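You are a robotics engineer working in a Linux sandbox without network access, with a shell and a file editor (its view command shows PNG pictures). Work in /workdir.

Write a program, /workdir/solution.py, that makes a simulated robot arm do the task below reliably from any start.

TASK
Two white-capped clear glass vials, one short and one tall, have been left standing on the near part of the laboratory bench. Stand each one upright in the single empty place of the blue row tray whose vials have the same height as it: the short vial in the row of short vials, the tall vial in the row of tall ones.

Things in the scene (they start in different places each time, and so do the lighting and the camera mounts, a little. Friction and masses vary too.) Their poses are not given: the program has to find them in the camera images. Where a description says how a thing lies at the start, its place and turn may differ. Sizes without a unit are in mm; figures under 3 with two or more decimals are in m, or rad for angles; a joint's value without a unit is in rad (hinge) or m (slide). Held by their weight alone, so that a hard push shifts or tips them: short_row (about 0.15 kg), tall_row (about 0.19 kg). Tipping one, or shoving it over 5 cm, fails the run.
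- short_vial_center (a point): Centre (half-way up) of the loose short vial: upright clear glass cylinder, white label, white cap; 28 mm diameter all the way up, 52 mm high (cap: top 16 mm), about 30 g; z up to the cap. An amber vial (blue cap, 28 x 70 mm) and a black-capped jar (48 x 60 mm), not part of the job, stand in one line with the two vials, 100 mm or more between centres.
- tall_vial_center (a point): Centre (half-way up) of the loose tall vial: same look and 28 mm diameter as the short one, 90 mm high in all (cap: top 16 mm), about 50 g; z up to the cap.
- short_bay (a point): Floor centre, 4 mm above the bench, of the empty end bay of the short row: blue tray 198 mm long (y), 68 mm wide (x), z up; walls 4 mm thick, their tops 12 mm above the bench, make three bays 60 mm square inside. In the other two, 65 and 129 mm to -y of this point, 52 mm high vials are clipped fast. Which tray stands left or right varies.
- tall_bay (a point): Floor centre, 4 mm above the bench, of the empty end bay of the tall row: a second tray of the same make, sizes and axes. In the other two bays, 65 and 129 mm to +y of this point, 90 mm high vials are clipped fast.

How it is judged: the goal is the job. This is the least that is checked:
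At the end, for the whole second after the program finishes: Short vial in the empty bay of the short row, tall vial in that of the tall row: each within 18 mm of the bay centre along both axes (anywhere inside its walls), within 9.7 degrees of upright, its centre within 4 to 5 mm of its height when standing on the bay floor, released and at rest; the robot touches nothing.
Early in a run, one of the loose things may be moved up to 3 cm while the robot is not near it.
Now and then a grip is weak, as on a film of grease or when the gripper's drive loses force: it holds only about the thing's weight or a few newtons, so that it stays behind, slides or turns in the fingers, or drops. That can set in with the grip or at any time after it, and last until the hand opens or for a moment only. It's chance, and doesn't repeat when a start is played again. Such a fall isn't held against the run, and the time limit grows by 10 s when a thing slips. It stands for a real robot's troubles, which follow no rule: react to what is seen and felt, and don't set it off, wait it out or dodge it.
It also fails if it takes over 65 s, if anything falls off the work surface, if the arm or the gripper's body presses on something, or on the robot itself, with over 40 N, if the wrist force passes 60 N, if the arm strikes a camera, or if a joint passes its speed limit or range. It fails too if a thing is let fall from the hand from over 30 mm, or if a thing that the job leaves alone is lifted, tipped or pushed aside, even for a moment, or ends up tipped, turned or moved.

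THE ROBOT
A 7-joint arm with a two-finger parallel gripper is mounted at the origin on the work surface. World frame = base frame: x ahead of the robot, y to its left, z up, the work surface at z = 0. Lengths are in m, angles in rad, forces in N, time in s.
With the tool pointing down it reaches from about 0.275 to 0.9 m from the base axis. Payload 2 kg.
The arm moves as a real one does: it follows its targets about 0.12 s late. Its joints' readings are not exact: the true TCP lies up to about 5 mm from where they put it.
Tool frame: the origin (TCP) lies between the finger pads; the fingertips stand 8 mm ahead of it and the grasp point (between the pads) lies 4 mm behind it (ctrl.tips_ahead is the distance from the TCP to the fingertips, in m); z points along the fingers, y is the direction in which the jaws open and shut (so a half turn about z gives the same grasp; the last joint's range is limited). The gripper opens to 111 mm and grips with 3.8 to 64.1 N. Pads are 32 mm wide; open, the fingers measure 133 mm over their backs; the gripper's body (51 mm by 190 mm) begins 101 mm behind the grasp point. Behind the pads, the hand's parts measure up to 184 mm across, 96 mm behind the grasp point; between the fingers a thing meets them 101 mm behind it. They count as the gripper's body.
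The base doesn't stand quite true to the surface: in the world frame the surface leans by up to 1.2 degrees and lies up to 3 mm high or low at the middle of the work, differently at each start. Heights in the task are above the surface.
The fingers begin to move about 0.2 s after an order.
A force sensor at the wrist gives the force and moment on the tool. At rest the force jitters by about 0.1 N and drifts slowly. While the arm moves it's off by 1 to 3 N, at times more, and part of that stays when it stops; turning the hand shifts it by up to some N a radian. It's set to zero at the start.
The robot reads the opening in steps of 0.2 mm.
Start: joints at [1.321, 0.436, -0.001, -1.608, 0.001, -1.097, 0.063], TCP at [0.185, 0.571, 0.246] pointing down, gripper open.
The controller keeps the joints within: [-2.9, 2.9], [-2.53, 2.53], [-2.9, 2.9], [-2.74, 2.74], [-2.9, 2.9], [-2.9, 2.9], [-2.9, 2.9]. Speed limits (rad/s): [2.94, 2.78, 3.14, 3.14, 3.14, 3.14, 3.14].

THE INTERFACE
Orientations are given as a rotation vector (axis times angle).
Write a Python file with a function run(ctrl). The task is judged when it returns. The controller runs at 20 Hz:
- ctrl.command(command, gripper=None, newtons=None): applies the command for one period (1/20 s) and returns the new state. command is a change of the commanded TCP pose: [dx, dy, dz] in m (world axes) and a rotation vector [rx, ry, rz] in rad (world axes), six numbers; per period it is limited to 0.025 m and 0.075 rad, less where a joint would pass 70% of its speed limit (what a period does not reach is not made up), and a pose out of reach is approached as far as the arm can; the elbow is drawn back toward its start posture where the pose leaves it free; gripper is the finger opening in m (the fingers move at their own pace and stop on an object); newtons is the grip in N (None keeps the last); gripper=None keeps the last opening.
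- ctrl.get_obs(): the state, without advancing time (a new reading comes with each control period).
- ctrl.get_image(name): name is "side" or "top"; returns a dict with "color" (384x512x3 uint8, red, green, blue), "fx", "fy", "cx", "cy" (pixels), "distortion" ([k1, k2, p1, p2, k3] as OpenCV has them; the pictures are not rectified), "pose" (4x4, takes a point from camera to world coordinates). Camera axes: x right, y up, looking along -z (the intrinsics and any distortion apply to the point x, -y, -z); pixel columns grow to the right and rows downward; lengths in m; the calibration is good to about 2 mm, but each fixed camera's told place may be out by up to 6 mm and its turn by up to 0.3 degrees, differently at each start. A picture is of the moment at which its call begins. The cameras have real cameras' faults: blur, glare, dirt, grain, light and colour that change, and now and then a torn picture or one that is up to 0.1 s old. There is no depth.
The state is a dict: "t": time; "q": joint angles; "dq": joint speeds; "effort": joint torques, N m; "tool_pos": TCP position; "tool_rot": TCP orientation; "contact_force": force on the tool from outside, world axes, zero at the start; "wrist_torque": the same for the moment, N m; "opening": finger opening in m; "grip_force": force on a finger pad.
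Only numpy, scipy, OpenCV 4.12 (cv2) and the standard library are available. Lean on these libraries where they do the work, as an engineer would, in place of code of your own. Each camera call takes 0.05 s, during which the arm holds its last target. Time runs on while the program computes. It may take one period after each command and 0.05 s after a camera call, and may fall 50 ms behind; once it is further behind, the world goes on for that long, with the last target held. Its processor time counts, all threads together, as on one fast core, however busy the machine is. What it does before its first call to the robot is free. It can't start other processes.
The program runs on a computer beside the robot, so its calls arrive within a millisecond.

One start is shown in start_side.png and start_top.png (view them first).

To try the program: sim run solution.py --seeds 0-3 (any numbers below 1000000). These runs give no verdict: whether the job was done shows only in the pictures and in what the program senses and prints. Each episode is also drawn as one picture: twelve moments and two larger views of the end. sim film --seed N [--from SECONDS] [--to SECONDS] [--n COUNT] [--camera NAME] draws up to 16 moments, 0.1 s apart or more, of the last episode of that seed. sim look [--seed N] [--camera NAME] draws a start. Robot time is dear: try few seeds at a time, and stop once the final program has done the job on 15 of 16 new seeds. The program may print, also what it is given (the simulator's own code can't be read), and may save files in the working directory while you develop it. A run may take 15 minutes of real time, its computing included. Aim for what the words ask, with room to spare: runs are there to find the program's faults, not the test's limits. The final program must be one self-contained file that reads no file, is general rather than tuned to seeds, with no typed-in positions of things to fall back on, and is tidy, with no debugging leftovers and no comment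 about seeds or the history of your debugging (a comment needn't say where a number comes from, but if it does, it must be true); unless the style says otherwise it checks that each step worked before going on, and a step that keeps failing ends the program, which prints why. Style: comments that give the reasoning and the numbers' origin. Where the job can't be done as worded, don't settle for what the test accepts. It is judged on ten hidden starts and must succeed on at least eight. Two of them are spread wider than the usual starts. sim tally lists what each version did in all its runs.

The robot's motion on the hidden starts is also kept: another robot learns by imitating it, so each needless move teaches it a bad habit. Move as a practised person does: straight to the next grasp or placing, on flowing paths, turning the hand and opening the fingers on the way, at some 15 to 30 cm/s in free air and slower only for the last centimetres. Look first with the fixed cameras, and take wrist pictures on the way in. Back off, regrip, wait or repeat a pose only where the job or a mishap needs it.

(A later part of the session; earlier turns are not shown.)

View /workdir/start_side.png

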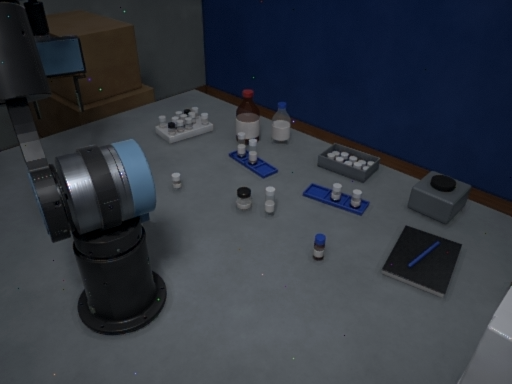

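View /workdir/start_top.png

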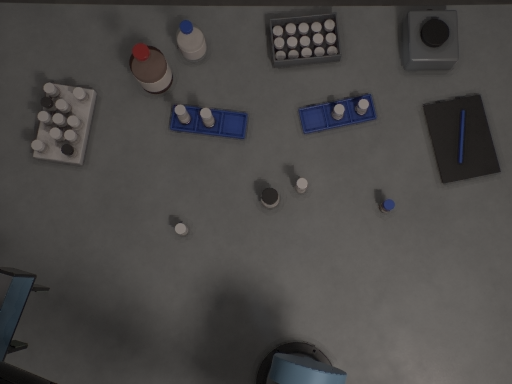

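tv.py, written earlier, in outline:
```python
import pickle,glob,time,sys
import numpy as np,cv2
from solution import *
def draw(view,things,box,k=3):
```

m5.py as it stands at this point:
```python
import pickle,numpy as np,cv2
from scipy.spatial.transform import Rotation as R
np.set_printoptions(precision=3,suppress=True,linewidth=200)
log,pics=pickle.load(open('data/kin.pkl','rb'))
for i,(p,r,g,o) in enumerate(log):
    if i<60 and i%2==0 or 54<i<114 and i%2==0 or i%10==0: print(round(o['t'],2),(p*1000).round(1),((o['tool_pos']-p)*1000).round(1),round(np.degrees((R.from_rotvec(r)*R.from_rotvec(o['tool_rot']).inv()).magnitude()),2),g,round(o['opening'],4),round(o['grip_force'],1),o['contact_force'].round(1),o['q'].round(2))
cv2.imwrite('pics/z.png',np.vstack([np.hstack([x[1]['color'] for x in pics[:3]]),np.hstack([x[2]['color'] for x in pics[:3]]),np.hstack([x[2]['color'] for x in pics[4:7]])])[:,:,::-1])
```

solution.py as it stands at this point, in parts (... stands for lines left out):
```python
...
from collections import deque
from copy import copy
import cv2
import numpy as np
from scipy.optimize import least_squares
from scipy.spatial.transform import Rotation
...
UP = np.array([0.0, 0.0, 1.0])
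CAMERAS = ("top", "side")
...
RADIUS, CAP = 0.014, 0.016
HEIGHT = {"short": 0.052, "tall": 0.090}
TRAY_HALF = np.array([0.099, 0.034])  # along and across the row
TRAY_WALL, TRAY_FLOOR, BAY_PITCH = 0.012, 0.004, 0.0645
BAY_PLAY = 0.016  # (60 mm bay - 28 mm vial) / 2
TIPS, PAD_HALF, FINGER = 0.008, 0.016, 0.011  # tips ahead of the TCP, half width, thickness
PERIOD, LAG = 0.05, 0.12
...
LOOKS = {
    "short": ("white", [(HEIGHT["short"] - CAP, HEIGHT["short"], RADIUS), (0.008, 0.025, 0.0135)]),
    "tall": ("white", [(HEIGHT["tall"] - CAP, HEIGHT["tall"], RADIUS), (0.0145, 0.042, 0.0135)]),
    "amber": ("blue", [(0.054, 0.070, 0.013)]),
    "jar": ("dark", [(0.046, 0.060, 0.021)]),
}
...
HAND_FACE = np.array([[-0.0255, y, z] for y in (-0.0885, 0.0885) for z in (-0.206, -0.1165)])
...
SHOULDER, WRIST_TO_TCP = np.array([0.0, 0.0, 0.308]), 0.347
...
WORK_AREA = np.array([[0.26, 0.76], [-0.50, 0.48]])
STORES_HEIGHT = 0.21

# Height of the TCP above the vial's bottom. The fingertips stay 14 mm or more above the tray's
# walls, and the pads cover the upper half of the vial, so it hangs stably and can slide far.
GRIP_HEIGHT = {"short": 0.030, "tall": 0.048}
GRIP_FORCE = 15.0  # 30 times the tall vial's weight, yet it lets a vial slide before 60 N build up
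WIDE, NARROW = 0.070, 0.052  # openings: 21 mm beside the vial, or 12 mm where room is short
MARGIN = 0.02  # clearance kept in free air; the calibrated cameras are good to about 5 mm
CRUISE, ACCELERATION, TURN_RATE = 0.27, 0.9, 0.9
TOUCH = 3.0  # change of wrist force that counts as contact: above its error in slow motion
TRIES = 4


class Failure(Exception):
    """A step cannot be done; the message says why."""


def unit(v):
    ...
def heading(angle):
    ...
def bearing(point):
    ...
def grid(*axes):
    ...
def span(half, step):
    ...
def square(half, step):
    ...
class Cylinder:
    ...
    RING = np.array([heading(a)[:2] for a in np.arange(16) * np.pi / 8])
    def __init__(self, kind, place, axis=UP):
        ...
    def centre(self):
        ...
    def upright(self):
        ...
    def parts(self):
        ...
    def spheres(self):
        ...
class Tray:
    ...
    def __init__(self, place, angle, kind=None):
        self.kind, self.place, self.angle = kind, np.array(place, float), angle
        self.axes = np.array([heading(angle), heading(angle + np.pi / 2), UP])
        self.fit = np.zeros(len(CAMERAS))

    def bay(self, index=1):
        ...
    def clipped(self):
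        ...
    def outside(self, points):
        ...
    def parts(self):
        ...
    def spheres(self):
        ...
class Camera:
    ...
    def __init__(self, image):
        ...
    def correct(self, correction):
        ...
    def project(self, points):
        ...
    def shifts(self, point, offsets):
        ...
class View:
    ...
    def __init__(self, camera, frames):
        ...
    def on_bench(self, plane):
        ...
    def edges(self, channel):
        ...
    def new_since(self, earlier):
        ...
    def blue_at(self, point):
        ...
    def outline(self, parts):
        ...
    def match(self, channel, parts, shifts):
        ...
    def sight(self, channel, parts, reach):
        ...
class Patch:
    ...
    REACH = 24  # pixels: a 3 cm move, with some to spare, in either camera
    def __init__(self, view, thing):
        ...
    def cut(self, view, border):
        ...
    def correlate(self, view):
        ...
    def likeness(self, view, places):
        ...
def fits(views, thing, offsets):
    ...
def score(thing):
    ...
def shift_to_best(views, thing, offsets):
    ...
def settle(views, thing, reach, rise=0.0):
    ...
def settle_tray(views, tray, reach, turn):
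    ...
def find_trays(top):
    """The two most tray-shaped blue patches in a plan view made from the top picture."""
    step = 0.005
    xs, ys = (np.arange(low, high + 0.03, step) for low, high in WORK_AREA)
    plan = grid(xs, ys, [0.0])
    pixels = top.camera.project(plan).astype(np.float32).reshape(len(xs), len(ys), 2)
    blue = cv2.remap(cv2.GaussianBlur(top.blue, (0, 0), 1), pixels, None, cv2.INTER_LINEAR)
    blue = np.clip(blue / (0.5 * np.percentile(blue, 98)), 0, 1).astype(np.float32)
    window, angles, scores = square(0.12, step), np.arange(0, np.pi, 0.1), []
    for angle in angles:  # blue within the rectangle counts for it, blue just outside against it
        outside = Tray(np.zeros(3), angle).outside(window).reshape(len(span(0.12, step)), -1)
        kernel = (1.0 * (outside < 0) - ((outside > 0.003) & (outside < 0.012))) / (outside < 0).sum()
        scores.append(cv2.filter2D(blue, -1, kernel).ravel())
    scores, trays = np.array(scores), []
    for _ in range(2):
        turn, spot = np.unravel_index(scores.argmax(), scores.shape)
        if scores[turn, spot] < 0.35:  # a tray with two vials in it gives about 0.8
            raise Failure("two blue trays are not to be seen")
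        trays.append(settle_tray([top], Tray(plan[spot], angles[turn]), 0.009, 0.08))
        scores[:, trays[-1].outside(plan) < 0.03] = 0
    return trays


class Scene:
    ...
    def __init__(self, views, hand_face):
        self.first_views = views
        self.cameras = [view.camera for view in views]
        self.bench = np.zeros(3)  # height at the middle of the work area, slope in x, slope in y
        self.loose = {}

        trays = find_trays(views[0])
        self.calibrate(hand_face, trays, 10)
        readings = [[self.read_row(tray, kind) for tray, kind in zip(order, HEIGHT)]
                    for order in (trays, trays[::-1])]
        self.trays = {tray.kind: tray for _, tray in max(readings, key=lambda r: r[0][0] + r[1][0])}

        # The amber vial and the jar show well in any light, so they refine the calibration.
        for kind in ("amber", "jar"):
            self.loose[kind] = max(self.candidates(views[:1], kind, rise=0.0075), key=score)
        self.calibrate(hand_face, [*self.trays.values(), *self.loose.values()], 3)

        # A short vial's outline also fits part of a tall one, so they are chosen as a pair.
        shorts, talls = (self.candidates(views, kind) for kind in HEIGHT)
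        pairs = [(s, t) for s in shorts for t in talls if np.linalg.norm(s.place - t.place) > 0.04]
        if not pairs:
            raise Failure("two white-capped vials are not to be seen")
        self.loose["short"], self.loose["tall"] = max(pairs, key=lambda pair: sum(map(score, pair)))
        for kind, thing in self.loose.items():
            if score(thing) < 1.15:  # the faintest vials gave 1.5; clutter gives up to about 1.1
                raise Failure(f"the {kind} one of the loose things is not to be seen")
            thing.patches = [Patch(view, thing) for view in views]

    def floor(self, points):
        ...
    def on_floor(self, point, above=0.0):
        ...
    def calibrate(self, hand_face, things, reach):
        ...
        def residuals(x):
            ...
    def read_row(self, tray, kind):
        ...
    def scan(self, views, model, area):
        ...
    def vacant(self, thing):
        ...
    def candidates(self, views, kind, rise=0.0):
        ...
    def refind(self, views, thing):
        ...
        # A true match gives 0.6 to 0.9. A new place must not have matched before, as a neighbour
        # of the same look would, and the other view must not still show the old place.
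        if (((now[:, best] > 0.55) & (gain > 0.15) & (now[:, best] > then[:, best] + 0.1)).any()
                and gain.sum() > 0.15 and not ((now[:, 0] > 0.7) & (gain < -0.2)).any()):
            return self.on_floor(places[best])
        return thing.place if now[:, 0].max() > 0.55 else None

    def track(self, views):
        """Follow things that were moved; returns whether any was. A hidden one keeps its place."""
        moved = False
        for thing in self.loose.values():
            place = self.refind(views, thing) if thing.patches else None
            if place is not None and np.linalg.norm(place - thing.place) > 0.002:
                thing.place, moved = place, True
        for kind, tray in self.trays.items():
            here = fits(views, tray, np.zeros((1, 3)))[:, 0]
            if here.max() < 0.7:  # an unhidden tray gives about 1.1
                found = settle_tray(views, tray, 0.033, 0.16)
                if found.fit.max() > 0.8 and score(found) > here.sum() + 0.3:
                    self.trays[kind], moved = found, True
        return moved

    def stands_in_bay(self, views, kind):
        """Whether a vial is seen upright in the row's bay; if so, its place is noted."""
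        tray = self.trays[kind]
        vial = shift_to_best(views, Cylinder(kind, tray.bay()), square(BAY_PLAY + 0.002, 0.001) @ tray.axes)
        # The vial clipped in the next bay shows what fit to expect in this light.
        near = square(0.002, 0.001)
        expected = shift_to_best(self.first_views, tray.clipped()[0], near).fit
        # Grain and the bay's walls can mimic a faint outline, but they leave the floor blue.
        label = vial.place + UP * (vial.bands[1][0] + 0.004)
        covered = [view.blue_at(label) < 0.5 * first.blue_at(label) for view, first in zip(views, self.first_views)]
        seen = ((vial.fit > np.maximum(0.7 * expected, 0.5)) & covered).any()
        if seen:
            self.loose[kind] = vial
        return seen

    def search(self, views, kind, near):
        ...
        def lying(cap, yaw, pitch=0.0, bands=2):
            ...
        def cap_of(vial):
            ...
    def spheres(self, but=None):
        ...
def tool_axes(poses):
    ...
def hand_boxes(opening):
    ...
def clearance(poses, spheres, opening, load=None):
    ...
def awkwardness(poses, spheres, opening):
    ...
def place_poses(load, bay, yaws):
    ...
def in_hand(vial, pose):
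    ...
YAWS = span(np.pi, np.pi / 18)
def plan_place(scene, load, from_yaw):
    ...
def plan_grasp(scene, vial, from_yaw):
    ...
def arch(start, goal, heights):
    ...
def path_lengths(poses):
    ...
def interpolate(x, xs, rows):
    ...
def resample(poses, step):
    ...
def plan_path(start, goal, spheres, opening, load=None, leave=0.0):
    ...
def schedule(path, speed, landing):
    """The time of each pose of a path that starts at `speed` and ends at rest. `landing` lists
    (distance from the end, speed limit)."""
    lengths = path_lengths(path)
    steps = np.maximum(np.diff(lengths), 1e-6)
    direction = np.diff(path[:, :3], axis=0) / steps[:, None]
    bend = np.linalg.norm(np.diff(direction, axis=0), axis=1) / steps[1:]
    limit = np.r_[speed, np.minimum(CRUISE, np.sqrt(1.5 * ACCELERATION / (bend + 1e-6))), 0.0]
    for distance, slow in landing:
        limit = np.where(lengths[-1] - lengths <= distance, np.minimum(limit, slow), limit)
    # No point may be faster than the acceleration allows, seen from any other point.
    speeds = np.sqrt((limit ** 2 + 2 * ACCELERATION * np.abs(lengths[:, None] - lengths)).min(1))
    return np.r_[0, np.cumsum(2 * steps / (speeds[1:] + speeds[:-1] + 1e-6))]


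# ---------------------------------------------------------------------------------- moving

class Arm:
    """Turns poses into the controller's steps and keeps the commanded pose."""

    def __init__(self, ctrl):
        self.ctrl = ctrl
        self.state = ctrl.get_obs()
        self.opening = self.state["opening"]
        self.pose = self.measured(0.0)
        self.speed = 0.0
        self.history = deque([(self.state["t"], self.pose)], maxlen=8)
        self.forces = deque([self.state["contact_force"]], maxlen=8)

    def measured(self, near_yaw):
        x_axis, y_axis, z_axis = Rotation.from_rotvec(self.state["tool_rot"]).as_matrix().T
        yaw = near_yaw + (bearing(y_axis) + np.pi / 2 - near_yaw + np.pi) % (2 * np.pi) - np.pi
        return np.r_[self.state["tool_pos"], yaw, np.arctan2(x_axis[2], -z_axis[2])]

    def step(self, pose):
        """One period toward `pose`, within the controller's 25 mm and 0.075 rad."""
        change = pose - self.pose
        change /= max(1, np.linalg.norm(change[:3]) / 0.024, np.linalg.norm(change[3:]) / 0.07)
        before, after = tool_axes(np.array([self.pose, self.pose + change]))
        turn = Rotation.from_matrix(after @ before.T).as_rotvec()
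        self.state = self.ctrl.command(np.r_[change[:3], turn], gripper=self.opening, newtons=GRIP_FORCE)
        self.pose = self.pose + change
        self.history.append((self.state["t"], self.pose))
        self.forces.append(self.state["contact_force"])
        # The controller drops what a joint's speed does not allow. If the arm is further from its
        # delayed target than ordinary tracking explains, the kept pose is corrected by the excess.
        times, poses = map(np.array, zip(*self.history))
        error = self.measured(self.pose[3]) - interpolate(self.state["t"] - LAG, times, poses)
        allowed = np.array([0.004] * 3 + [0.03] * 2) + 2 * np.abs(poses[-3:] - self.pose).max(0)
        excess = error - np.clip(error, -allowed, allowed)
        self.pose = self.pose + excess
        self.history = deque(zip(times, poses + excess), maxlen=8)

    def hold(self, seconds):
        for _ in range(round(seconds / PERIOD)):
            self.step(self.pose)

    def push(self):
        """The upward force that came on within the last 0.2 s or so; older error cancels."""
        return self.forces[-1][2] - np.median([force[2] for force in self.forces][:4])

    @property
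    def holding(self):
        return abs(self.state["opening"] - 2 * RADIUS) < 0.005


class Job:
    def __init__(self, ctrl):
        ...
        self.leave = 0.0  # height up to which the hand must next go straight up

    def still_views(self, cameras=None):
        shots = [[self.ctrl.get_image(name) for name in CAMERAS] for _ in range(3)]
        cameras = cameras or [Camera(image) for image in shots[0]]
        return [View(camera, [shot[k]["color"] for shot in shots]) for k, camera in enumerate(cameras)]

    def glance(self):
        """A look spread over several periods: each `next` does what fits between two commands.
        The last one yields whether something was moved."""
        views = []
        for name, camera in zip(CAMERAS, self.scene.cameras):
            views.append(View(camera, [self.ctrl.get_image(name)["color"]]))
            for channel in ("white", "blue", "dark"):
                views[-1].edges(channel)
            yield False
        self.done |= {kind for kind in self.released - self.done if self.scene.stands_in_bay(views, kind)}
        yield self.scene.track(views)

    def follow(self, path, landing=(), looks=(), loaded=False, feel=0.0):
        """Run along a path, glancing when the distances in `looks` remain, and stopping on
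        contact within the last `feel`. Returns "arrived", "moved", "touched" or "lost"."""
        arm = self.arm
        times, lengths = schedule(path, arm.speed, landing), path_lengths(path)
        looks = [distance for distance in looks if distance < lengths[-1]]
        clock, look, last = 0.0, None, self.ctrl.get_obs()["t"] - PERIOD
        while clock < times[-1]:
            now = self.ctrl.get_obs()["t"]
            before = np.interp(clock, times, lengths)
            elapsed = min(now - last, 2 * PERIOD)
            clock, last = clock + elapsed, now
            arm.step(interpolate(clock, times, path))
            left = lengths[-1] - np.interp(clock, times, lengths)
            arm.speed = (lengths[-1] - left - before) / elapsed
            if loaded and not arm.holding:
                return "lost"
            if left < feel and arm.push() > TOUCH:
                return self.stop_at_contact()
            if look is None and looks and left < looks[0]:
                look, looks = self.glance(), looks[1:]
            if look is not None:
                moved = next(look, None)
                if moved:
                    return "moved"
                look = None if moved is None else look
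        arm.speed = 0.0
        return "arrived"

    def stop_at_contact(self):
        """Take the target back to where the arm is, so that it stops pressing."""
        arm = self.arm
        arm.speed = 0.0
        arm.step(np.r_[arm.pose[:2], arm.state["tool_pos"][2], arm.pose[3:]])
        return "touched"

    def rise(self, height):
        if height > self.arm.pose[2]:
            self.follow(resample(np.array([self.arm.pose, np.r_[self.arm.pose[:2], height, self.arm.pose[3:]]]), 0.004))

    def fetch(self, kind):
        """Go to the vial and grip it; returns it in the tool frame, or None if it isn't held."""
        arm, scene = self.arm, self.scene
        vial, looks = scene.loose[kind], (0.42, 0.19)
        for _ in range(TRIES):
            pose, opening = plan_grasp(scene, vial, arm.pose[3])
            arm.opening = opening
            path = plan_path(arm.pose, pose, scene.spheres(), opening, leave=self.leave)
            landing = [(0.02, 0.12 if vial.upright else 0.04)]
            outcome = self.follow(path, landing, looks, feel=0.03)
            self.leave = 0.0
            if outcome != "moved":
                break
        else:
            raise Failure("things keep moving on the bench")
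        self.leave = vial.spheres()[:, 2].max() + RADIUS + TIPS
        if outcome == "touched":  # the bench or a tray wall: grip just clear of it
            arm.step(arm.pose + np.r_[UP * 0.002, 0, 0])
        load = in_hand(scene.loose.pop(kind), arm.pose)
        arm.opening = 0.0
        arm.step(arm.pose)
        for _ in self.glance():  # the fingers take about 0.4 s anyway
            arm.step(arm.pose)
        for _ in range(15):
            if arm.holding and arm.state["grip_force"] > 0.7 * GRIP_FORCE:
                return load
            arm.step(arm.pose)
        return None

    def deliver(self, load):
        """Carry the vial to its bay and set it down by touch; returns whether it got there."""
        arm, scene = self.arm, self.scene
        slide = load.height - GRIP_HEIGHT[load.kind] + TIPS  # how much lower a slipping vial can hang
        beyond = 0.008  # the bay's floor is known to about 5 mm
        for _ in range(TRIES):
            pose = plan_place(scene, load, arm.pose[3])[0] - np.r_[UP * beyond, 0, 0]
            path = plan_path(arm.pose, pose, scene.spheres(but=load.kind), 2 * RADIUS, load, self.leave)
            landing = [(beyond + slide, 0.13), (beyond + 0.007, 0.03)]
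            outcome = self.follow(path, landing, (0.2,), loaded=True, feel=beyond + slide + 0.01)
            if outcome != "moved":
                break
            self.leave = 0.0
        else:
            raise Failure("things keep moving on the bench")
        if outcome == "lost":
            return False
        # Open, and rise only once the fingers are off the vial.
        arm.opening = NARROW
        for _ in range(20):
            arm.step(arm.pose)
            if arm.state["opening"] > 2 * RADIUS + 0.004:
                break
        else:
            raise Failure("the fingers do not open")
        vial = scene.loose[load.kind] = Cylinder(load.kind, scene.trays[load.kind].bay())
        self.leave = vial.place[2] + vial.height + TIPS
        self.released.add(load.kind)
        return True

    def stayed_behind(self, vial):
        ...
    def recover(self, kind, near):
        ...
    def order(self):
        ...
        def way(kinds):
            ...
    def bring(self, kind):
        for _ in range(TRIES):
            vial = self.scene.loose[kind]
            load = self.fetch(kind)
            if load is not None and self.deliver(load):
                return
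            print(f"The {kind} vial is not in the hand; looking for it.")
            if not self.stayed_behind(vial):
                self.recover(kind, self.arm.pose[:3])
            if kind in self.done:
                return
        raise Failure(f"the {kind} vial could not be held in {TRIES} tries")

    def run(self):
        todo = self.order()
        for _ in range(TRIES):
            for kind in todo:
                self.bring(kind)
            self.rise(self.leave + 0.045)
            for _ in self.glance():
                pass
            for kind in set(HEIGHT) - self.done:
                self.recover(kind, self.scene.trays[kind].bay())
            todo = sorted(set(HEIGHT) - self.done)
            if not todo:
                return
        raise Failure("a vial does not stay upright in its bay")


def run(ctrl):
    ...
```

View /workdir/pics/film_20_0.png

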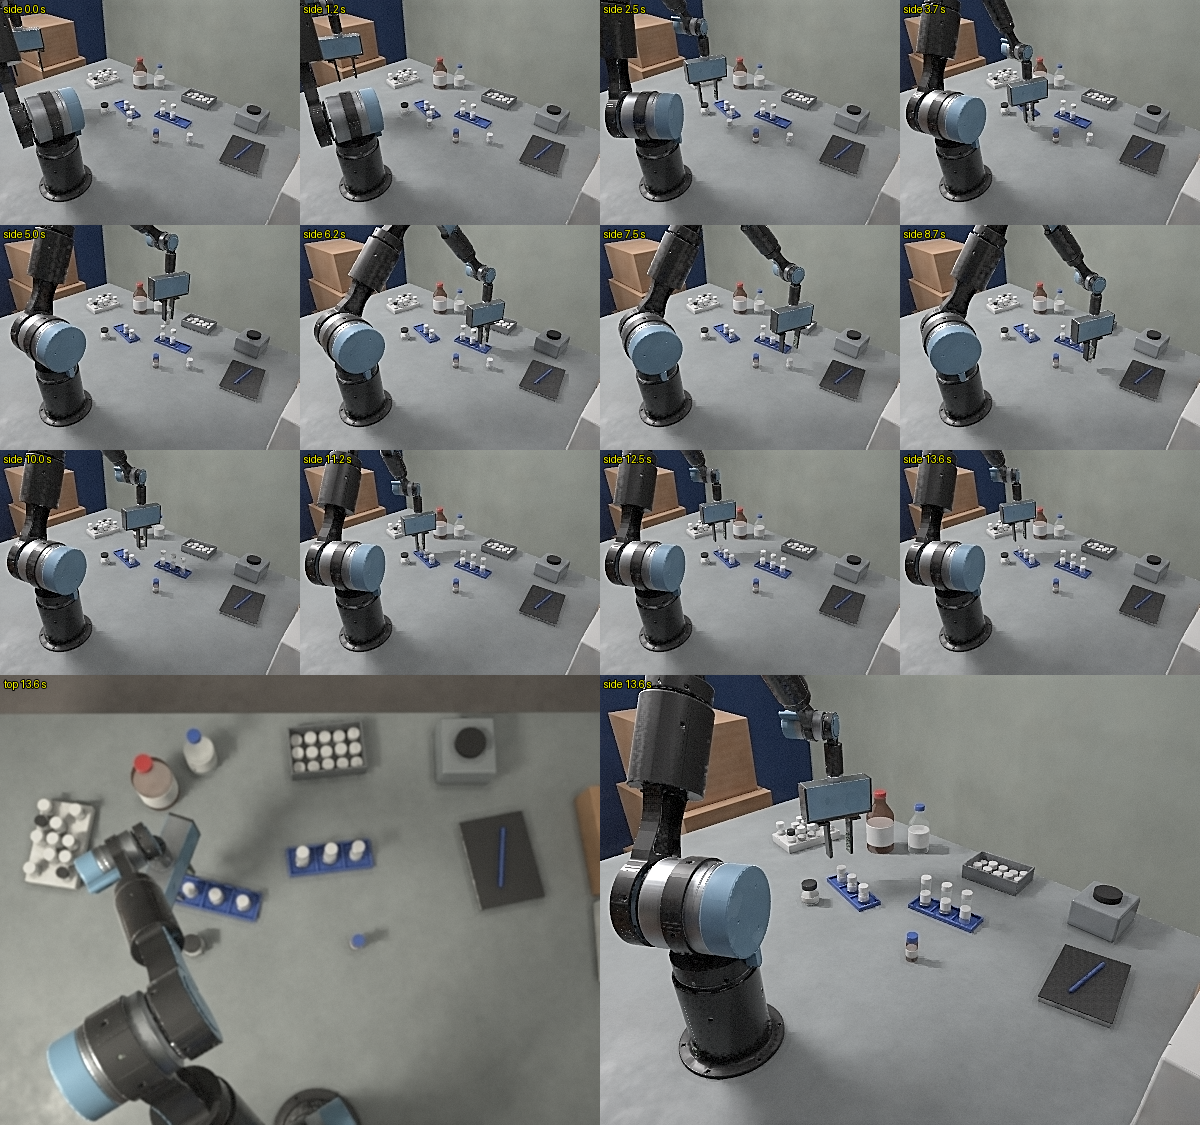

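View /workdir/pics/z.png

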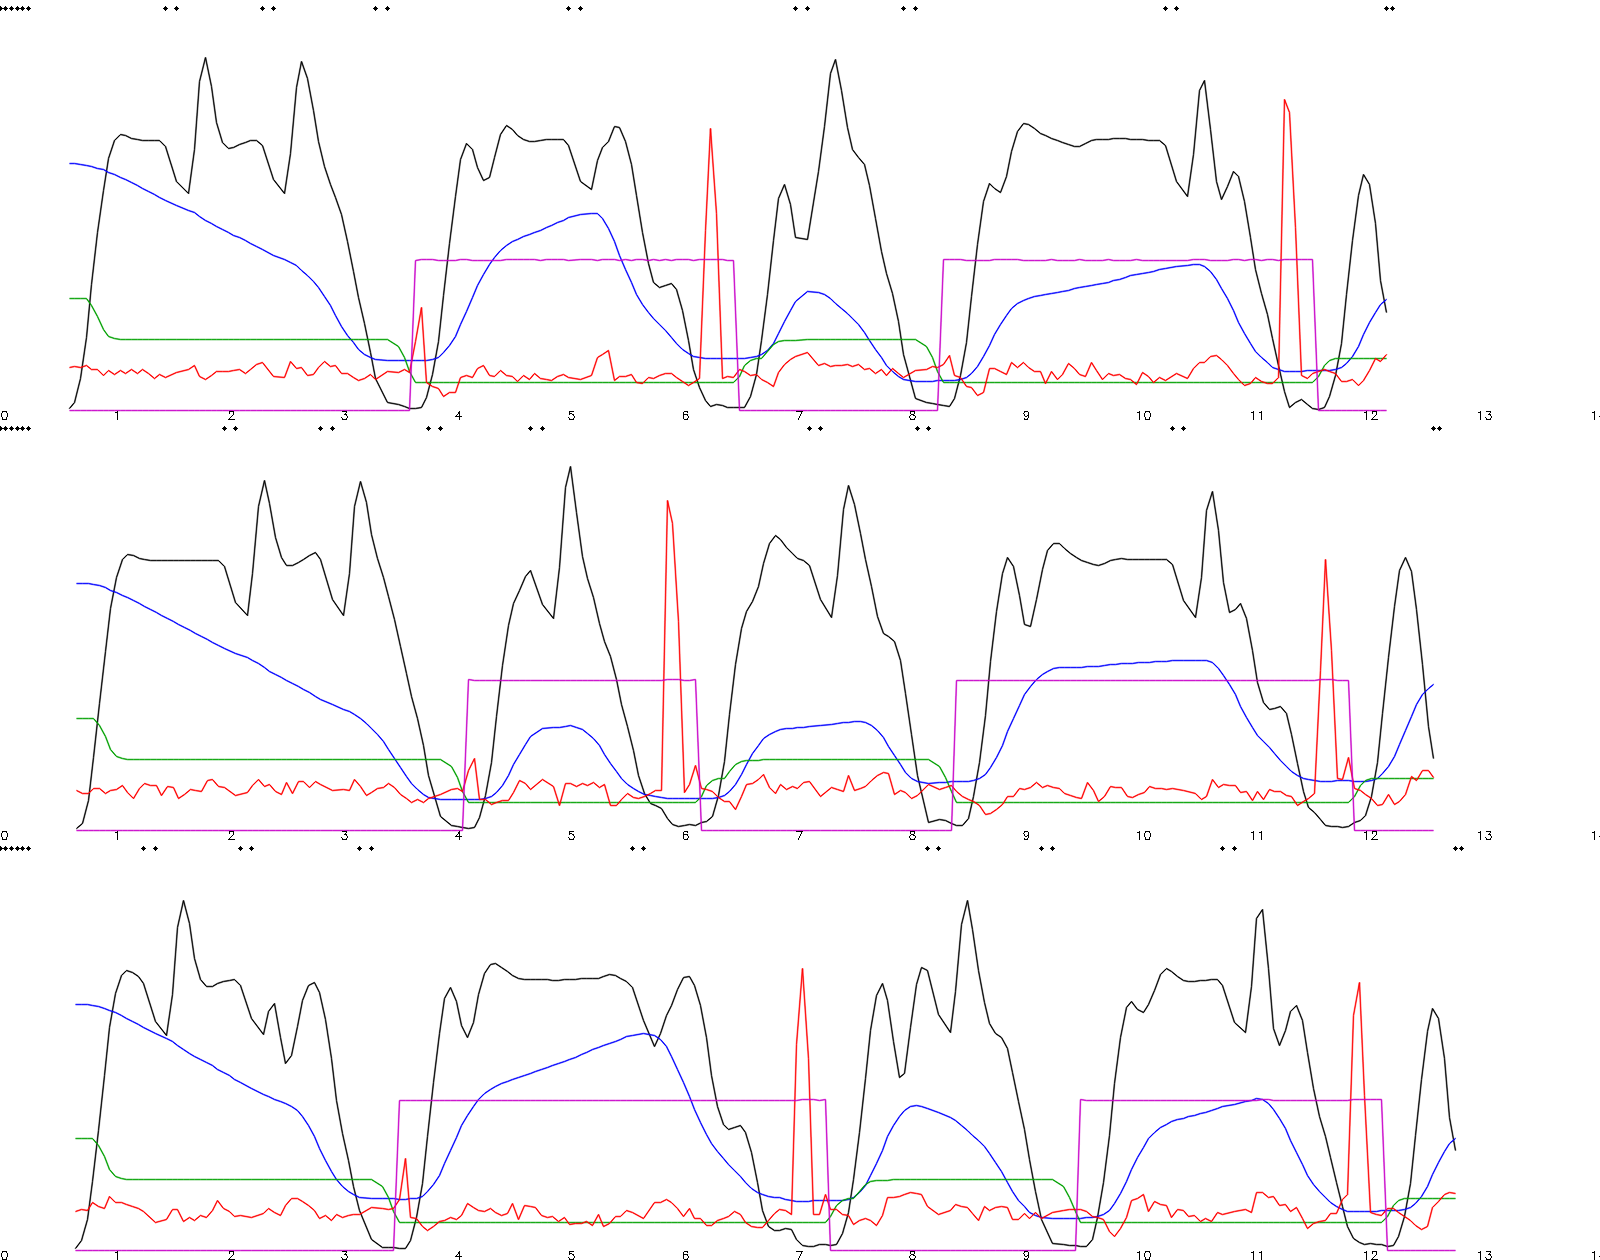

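```bash
cd /workdir; cat > vp.py <<'E'
import pickle,sys,glob,numpy as np,cv2
log,pics=pickle.load(open(sorted(glob.glob('data/r_*'))[int(sys.argv[1])],'rb'))
a,b=float(sys.argv[2]),float(sys.argv[3]);rows={}
for n,box in(('top',(140,450,80,290)),('side',(130,440,100,310))):
    rows[n]=[]
    for m,o,im in pics:
        if m==n and a<=o['t']<=b:
            t=im['color'][box[2]:box[3],box[0]:box[1],::-1];t=np.clip(t*(130/np.median(t)),0,255).astype(np.uint8);t=cv2.resize(t,None,fx=1.5,fy=1.5,interpolation=cv2.INTER_CUBIC);cv2.putText(t,'%.2f'%o['t'],(5,15),0,.5,(0,0,255));rows[n].append(t)
k=min(map(len,rows.values()));ts=[np.hstack([rows['top'][i],rows['side'][i]]) for i in range(k)]
if k%2:ts.append(ts[0]*0)
cv2.imwrite('pics/z.png',np.vstack([np.hstack(ts[i:i+2]) for i in range(0,len(ts),2)]))
E
python3 vp.py 0 0.19 7.5; python3 - <<'E'
import pickle,glob,numpy as np
for f in sorted(glob.glob('/workdir/data/r_*'))[:2]:
  log,pics=pickle.load(open(f,'rb'));z=np.cumsum([c[2] for c,*_ in log])+.246
  i=int(np.argmax([o['contact_force'][2] for *_,o in log]))
  for k in range(i-5,i+7):o=log[k][2];print(round(o['t'],2),round(z[k]*1e3,1),round(o['tool_pos'][2]*1e3,1),o['contact_force'].round(1))
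  print()
E
```

View /workdir/pics/z.png

```text
11.06 45.0 58.8 [ 0.2 -0.  -0.8]
11.11 41.2 52.5 [-0.2 -0.5 -1.2]
11.16 38.7 47.2 [-0.5  0.6 -1.3]
11.21 37.2 43.0 [-0.2  0.7 -1.4]
11.26 35.7 40.0 [-0.5 -0.4 -0.8]
11.31 34.2 38.5 [-5.7 -0.4 27. ]
11.36 38.5 38.2 [-5.8 -0.  25.7]
11.41 38.5 38.3 [-3.4 -1.1 14.3]
11.46 38.5 38.7 [ 0.1  0.1 -0.5]
11.51 38.5 39.0 [-0.4  0.1 -0.8]
11.56 38.5 39.2 [-0.4 -0.  -0.3]
11.61 38.5 39.2 [-0.4  0.1 -0.2]

5.62 32.7 38.1 [-0.4  0.4 -0.8]
5.67 31.2 35.9 [ 0.1  0.5 -0.6]
5.72 29.7 34.5 [-0.1  0.2 -0.4]
5.78 28.2 33.4 [-0.1  0.3 -0. ]
5.83 27.3 32.2 [ 0.1 -0.2 -0. ]
5.88 26.5 31.4 [-3.9  3.4 29. ]
5.92 30.9 31.2 [-3.3  3.  26.6]
5.97 30.9 31.3 [-2.2  1.9 16.8]
6.03 30.9 31.5 [ 0.1 -0.  -0.3]
6.08 30.9 31.5 [-0.1  0.1  0.5]
6.12 30.9 31.4 [0.5 0.4 2.5]
6.17 30.9 31.3 [-0.2  0.2  0.2]
```

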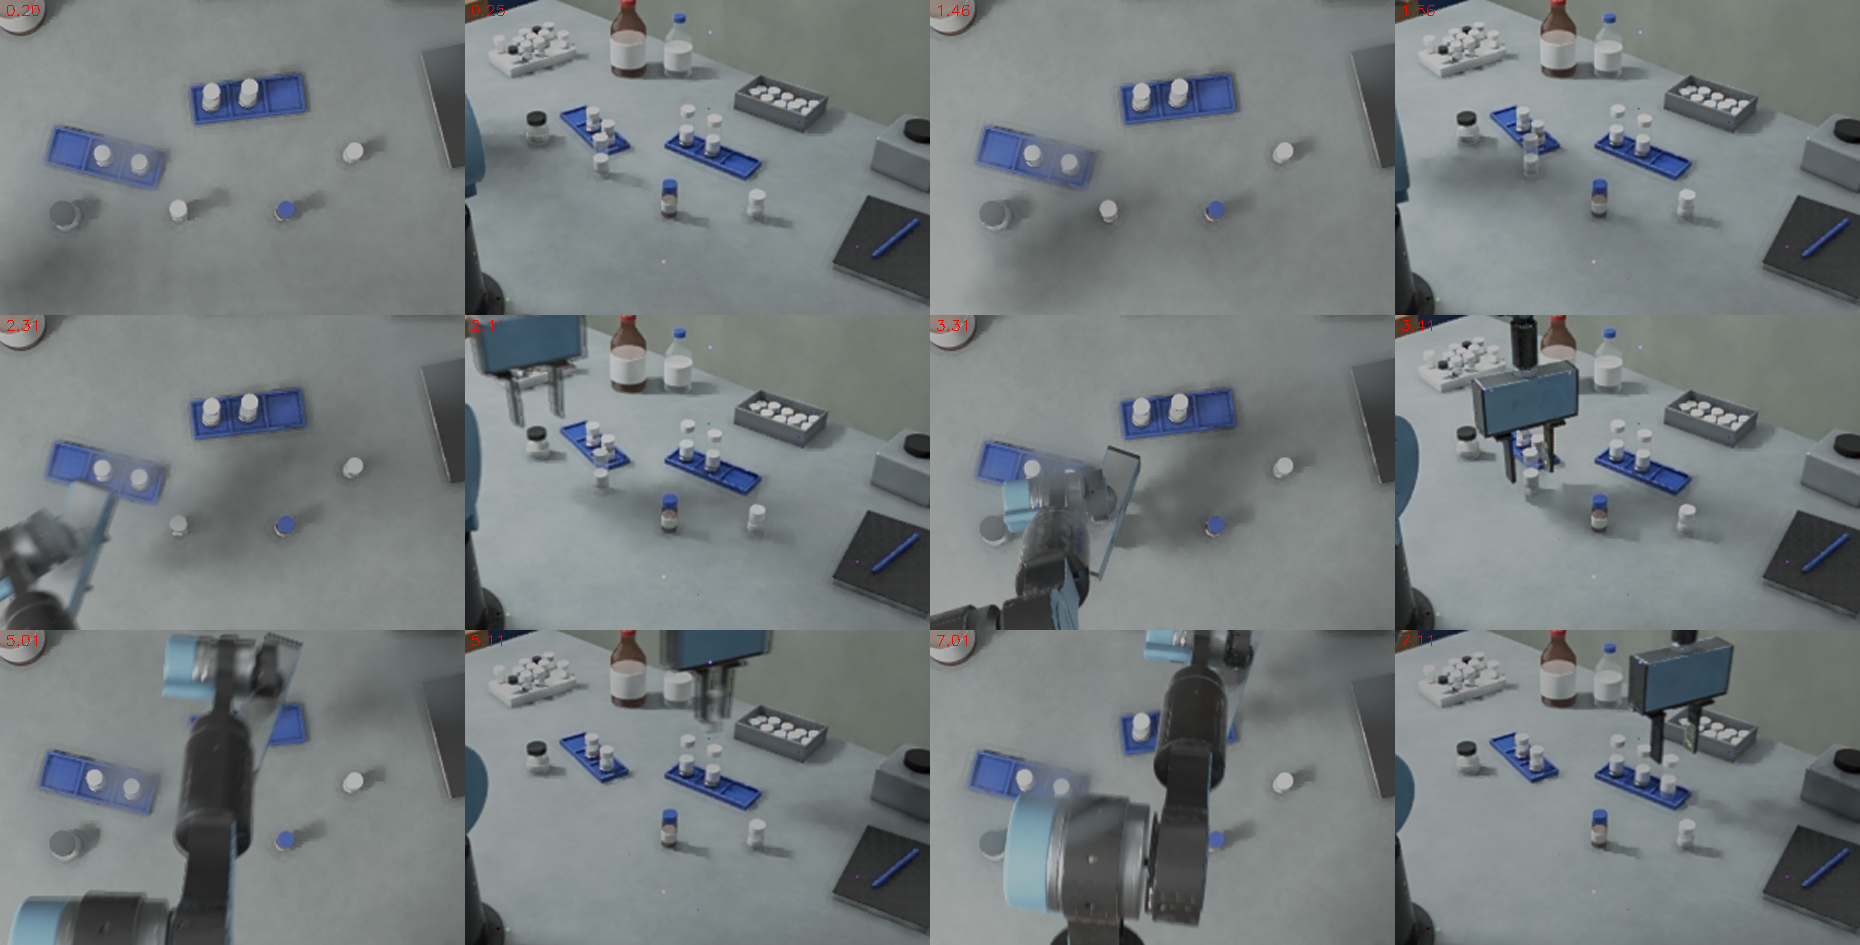

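```bash
cd /workdir; python3 - <<'E'
s=open('solution.py').read()
def rep(a,b):
    global s
    assert s.count(a)==1,a
    s=s.replace(a,b)
def cut(a,b,new):
    global s
    i=s.index(a);j=s.index(b,i);s=s[:i]+new+s[j:]
cut("    def track(self, views)","    def stands_in_bay",'''    def track(self, views):
        """Follow things that were moved; returns whether any was. A hidden one keeps its place."""
        moved = False
        for thing in (*self.trays.values(), *self.loose.values()):
            place = self.refind(views, thing) if thing.patches else None
            if place is not None and np.linalg.norm(place - thing.place) > 0.002:
                thing.place, moved = place, True
        return moved

''')
rep('''        self.axes = np.array([heading(angle), heading(angle + np.pi / 2), UP])
        self.fit = np.zeros(len(CAMERAS))
''','''        self.axes = np.array([heading(angle), heading(angle + np.pi / 2), UP])
        self.fit = np.zeros(len(CAMERAS))
        self.patches = []
''')
rep('''not to be seen")
            thing.patches = [Patch''','''not to be seen")
        for thing in (*self.trays.values(), *self.loose.values()):
            thing.patches = [Patch''')
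rep("CRUISE, ACCELERATION, TURN_RATE = 0.27, 0.9, 0.9","# At this cruising speed a picture's pause can be made up within the controller's 25 mm step.\nCRUISE, ACCELERATION, TURN_RATE = 0.25, 0.9, 0.9")
rep("TOUCH = 3.0  # change of wrist force that counts as contact: above its error in slow motion\n",
"""# Rises of wrist force that count as contact. A false one would drop a held vial, so that one lies
# well above the sensor's 3 N error in motion; real set-downs measured over 20 N.
FINGER_TOUCH, VIAL_TOUCH = 3.5, 8.0
""")
rep("/ 0.024, np.linalg.norm(change[3:]) / 0.07)","/ 0.0249, np.linalg.norm(change[3:]) / 0.074)")
cut("    def glance(self)","    def rise(self",'''    def snap(self, index):
        """One picture, with its edges worked out at once while the camera call's time is free."""
        view = View(self.scene.cameras[index], [self.ctrl.get_image(CAMERAS[index])["color"]])
        for channel in ("white", "blue", "dark"):
            view.edges(channel)
        return view

    def review(self, views):
        """Tick off vials seen in their bays; returns whether something was moved."""
        moved = self.scene.track(views)
        self.done |= {kind for kind in self.released - self.done if self.scene.stands_in_bay(views, kind)}
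        return moved

    def glance(self):
        return self.review([self.snap(index) for index in range(len(CAMERAS))])

    def follow(self, path, landing=(), looks=(), loaded=False, feel=0.0):
        """Run along a path, taking pictures when the distances in `looks` remain, and stopping on
        contact within the last `feel`. Returns "arrived", "moved", "touched" or "lost"."""
        arm = self.arm
        times, lengths = schedule(path, arm.speed, landing), path_lengths(path)
        looks, views = list(looks), []
        clock, left, last = 0.0, lengths[-1], self.ctrl.get_obs()["t"] - PERIOD
        while clock < times[-1]:
            now = self.ctrl.get_obs()["t"]
            elapsed = min(now - last, 2 * PERIOD)
            clock, last = clock + elapsed, now
            before, left = left, lengths[-1] - np.interp(clock, times, lengths)
            arm.speed = (before - left) / elapsed
            # A target is held through the picture after it, so that one is set a little ahead.
            snapping = bool(looks) and left < looks[0] and len(views) < len(CAMERAS)
            arm.step(interpolate(clock + snapping * PERIOD / 2, times, path))
            if loaded and arm.state["opening"] < 2 * RADIUS - 0.005:
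                return "lost"
            if left < feel and arm.push() > (VIAL_TOUCH if loaded else FINGER_TOUCH):
                arm.stop_pressing(0.0 if loaded else 0.002)
                return "touched"
            if snapping:
                views.append(self.snap(len(views)))
            elif views:
                if self.review(views):
                    return "moved"
                looks, views = [distance for distance in looks[1:] if distance < left], []
        arm.speed = 0.0
        return "arrived"

''')
rep('''    @property
    def holding(self):''','''    def stop_pressing(self, gap):
        """Take the target back to `gap` above the arm. After a fast contact the arm runs on while
        the vial slides in the fingers; going back more than 4 mm would lift it off again."""
        self.speed = 0.0
        self.step(self.pose + np.r_[UP * (min(self.state["tool_pos"][2] - self.pose[2], 0.004) + gap), 0, 0])

    @property
    def holding(self):''')
cut("    def fetch(self, kind)","        # Open, and rise only",'''    def approach(self, vial):
        """Bring the open fingers around the vial, planning anew whenever something has moved."""
        arm, scene = self.arm, self.scene
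        looks = (0.40, 0.16)  # the top camera still sees the vial at the first; the last is late
        # For a lying vial the pads come within 3 mm of the bench, and the arm is stiff: creep.
        landing = [(0.02, 0.12)] if vial.upright else [(0.02, 0.06), (0.010, 0.008)]
        for _ in range(2 * TRIES):
            pose, arm.opening = plan_grasp(scene, vial, arm.pose[3])
            path = plan_path(arm.pose, pose, scene.spheres(), arm.opening, leave=self.leave)
            length = path_lengths(path)[-1]
            outcome = self.follow(path, landing, [d for d in looks if d < length], feel=landing[-1][0])
            self.leave = 0.0
            if outcome != "moved":
                return
        raise Failure("things keep moving on the bench")

    def grip(self):
        """Close the fingers; returns whether they hold a vial firmly."""
        arm = self.arm
        arm.opening = 0.0
        arm.step(arm.pose)
        self.glance()  # free: the fingers take about 0.4 s
        for _ in range(15):
            arm.step(arm.pose)
            if arm.holding and arm.state["grip_force"] > 0.7 * GRIP_FORCE:
                return True
        return False

    def deliver(self, load):
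        """Carry the vial to its bay and set it down by touch; returns whether it got there."""
        arm, scene = self.arm, self.scene
        slide = load.height - GRIP_HEIGHT[load.kind] + TIPS  # how much lower a slipping vial can hang
        beyond = 0.008  # the bay's floor was met within 4 mm of where it was expected
        landing = [(beyond + slide, 0.13), (beyond + 0.007, 0.025)]
        for _ in range(2 * TRIES):
            pose = plan_place(scene, load, arm.pose[3])[0] - np.r_[UP * beyond, 0, 0]
            path = plan_path(arm.pose, pose, scene.spheres(), 2 * RADIUS, load, self.leave)
            looks = [0.2] if path_lengths(path)[-1] > 0.2 else []
            outcome = self.follow(path, landing, looks, loaded=True, feel=beyond + slide + 0.01)
            if outcome != "moved":
                break
            self.leave = 0.0
        else:
            raise Failure("things keep moving on the bench")
        if outcome == "lost":
            return False
''')
rep('''            load = self.fetch(kind)
            if load is not None and self.deliver(load):
''','''            self.approach(vial)
            del self.scene.loose[kind]
            self.leave = vial.spheres()[:, 2].max() + RADIUS + TIPS
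            if self.grip() and self.deliver(in_hand(vial, self.arm.pose)):
''')
rep('''            for _ in self.glance():
                pass
''','''            self.glance()
''')
open('solution.py','w').write(s)
E
cat > tt.py <<'E'
# replay tracking on logged pictures
import pickle,glob,sys,time
from tv import *
for f in sorted(glob.glob('data/r_*'))[int(sys.argv[1]):]:
    log,pics=pickle.load(open(f,'rb'))
    d={'obs':pics[0][1],'top':[p[2] for p in pics[:6:2]],'side':[p[2] for p in pics[1:6:2]]};s,_=mk(d);print(f)
    for a,b in zip(pics[6::2],pics[7::2]):
        v=[View(c,[p[2]['color']]) for c,p in zip(s.cameras,(a,b))];[w.edges(c) for w in v for c in('white','blue','dark')]
        th={**{k+'T':t for k,t in s.trays.items()},**s.loose};old={k:t.place.copy() for k,t in th.items()}
        t0=time.process_time();s.track(v);dt=time.process_time()-t0
        print(' %.2f %.3f'%(a[1]['t'],dt),*[f"{k} {np.array([p.likeness(w,t.place[None])[0][0] for p,w in zip(t.patches,v)])}"+(f" MOVED {((t.place-old[k])*1000).round()}" if np.any(t.place!=old[k]) else '') for k,t in th.items()])
E
python3 tt.py 0
```

```text
data/r_1799215472513091101.pkl
 1.46 0.034 shortT [0.99 0.98] tallT [0.99 1.  ] amber [1. 1.] jar [0.97 1.  ] short [1.   0.94] tall [0.93 0.85]
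 2.31 0.033 shortT [0.91 0.99] tallT [0.98 0.99] amber [1. 1.] jar [0.18 0.99] short [0.98 0.85] tall [0.9  0.93]
 3.31 0.036 shortT [0.61 0.54] tallT [0.99 0.99] amber [1. 1.] jar [0.86 0.96] short [0.97 0.91] tall [0.26 0.96]
 5.01 0.034 shortT [0.95 0.85] MOVED [10. 14.  0.] tallT [0.42 1.  ] amber [1. 1.] jar [0.95 1.  ] short [1. 1.] tall [-0.34  0.17]
 7.01 0.034 shortT [0.74 0.85] tallT [0.38 0.87] amber [0.99 1.  ] jar [0.88 1.  ] short [1.   0.99] tall [0.56 0.05] MOVED [36. -5. -0.]
 7.96 0.033 shortT [0.95 0.85] tallT [0.76 0.6 ] amber [-0.07  1.  ] jar [0.95 1.  ] short [0.02 0.93] tall [-0.15  0.06]
 10.26 0.033 shortT [0.24 0.85] tallT [0.75 0.86] amber [1. 1.] jar [0.16 1.  ] short [0.27 0.07] tall [ 0.67 -0.13] MOVED [-46.  -9.  -0.]
 12.21 0.032 shortT [0.7  0.73] tallT [0.78 0.88] amber [1. 1.] jar [0.55 1.  ] short [ 0.61 -0.  ] MOVED [-3. 28.  0.] tall [ 0.67 -0.14]
data/r_1799215474098096857.pkl
 1.98 0.033 shortT [0.98 0.99] tallT [0.98 0.99] amber [1.   0.99] jar [0.98 1.  ] short [0.99 0.96] tall [0.99 0.99]
 2.83 0.033 shortT [0.97 0.99] tallT [0.98 0.99] amber [-0.67  0.82] jar [0.48 0.98] short [0.99 0.93] tall [0.99 0.99]
 3.77 0.032 shortT [0.96 0.98] tallT [0.98 0.26] amber [1. 1.] jar [0.42 0.9 ] short [0.66 0.17] MOVED [  4. -12.  -0.] tall [0.99 0.98]
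 4.67 0.033 shortT [0.7  0.98] tallT [0.92 0.65] amber [1. 1.] jar [0.37 1.  ] short [ 0.39 -0.3 ] tall [0.98 0.98]
 7.12 0.033 shortT [0.39 0.8 ] tallT [0.98 1.  ] amber [1. 1.] jar [0.08 1.  ] short [ 0.21 -0.21] tall [0.97 0.98]
 8.07 0.032 shortT [0.75 0.5 ] tallT [0.98 1.  ] amber [1. 1.] jar [0.98 1.  ] short [-0.44 -0.18] tall [0.03 0.45]
 10.32 0.035 shortT [0.73 0.83] tallT [0.91 0.99] amber [1. 1.] jar [0.97 1.  ] short [ 0.2  -0.16] tall [0.25 0.06]
 12.62 0.033 shortT [0.76 0.84] tallT [0.44 0.81] amber [0.79 1.  ] jar [0.34 1.  ] short [-0.28 -0.05] tall [ 0.32 -0.1 ]
data/r_1799215475722729958.pkl
 1.27 0.033 shortT [0.97 1.  ] tallT [0.95 1.  ] amber [0.99 1.  ] jar [0.91 1.  ] short [1. 1.] tall [1.   0.55]
 2.12 0.038 shortT [0.97 1.  ] tallT [0.95 1.  ] amber [1. 1.] jar [0.92 1.  ] short [1.   0.99] tall [0.99 0.97] MOVED [10. 29. -0.]
 3.17 0.034 shortT [0.64 0.98] tallT [0.94 1.  ] amber [1. 1.] jar [0.86 0.97] short [0.97 0.74] tall [0.22 0.97]
 5.57 0.036 shortT [0.96 1.  ] tallT [0.45 1.  ] amber [1. 1.] jar [0.92 1.  ] short [0.99 1.  ] tall [ 0.07 -0.12]
 8.17 0.030 shortT [0.97 1.  ] tallT [0.43 0.86] amber [1. 1.] jar [0.93 1.  ] short [0.99 1.  ] tall [-0.06 -0.1 ]
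 9.17 0.031 shortT [0.88 0.36] tallT [0.75 0.85] amber [0.97 1.  ] jar [0.37 0.78] short [0.16 0.94] tall [-0.05 -0.09]
 10.77 0.038 shortT [0.4 1. ] tallT [0.78 0.82] amber [0.99 1.  ] jar [0.91 1.  ] short [0.6 0.1] MOVED [-6. 36. -0.] tall [ 0.07 -0.04]
 12.82 0.037 shortT [0.76 0.9 ] tallT [0.82 0.84] amber [1. 1.] jar [0.86 0.99] short [0.59 0.  ] tall [ 0.35 -0.1 ]
```

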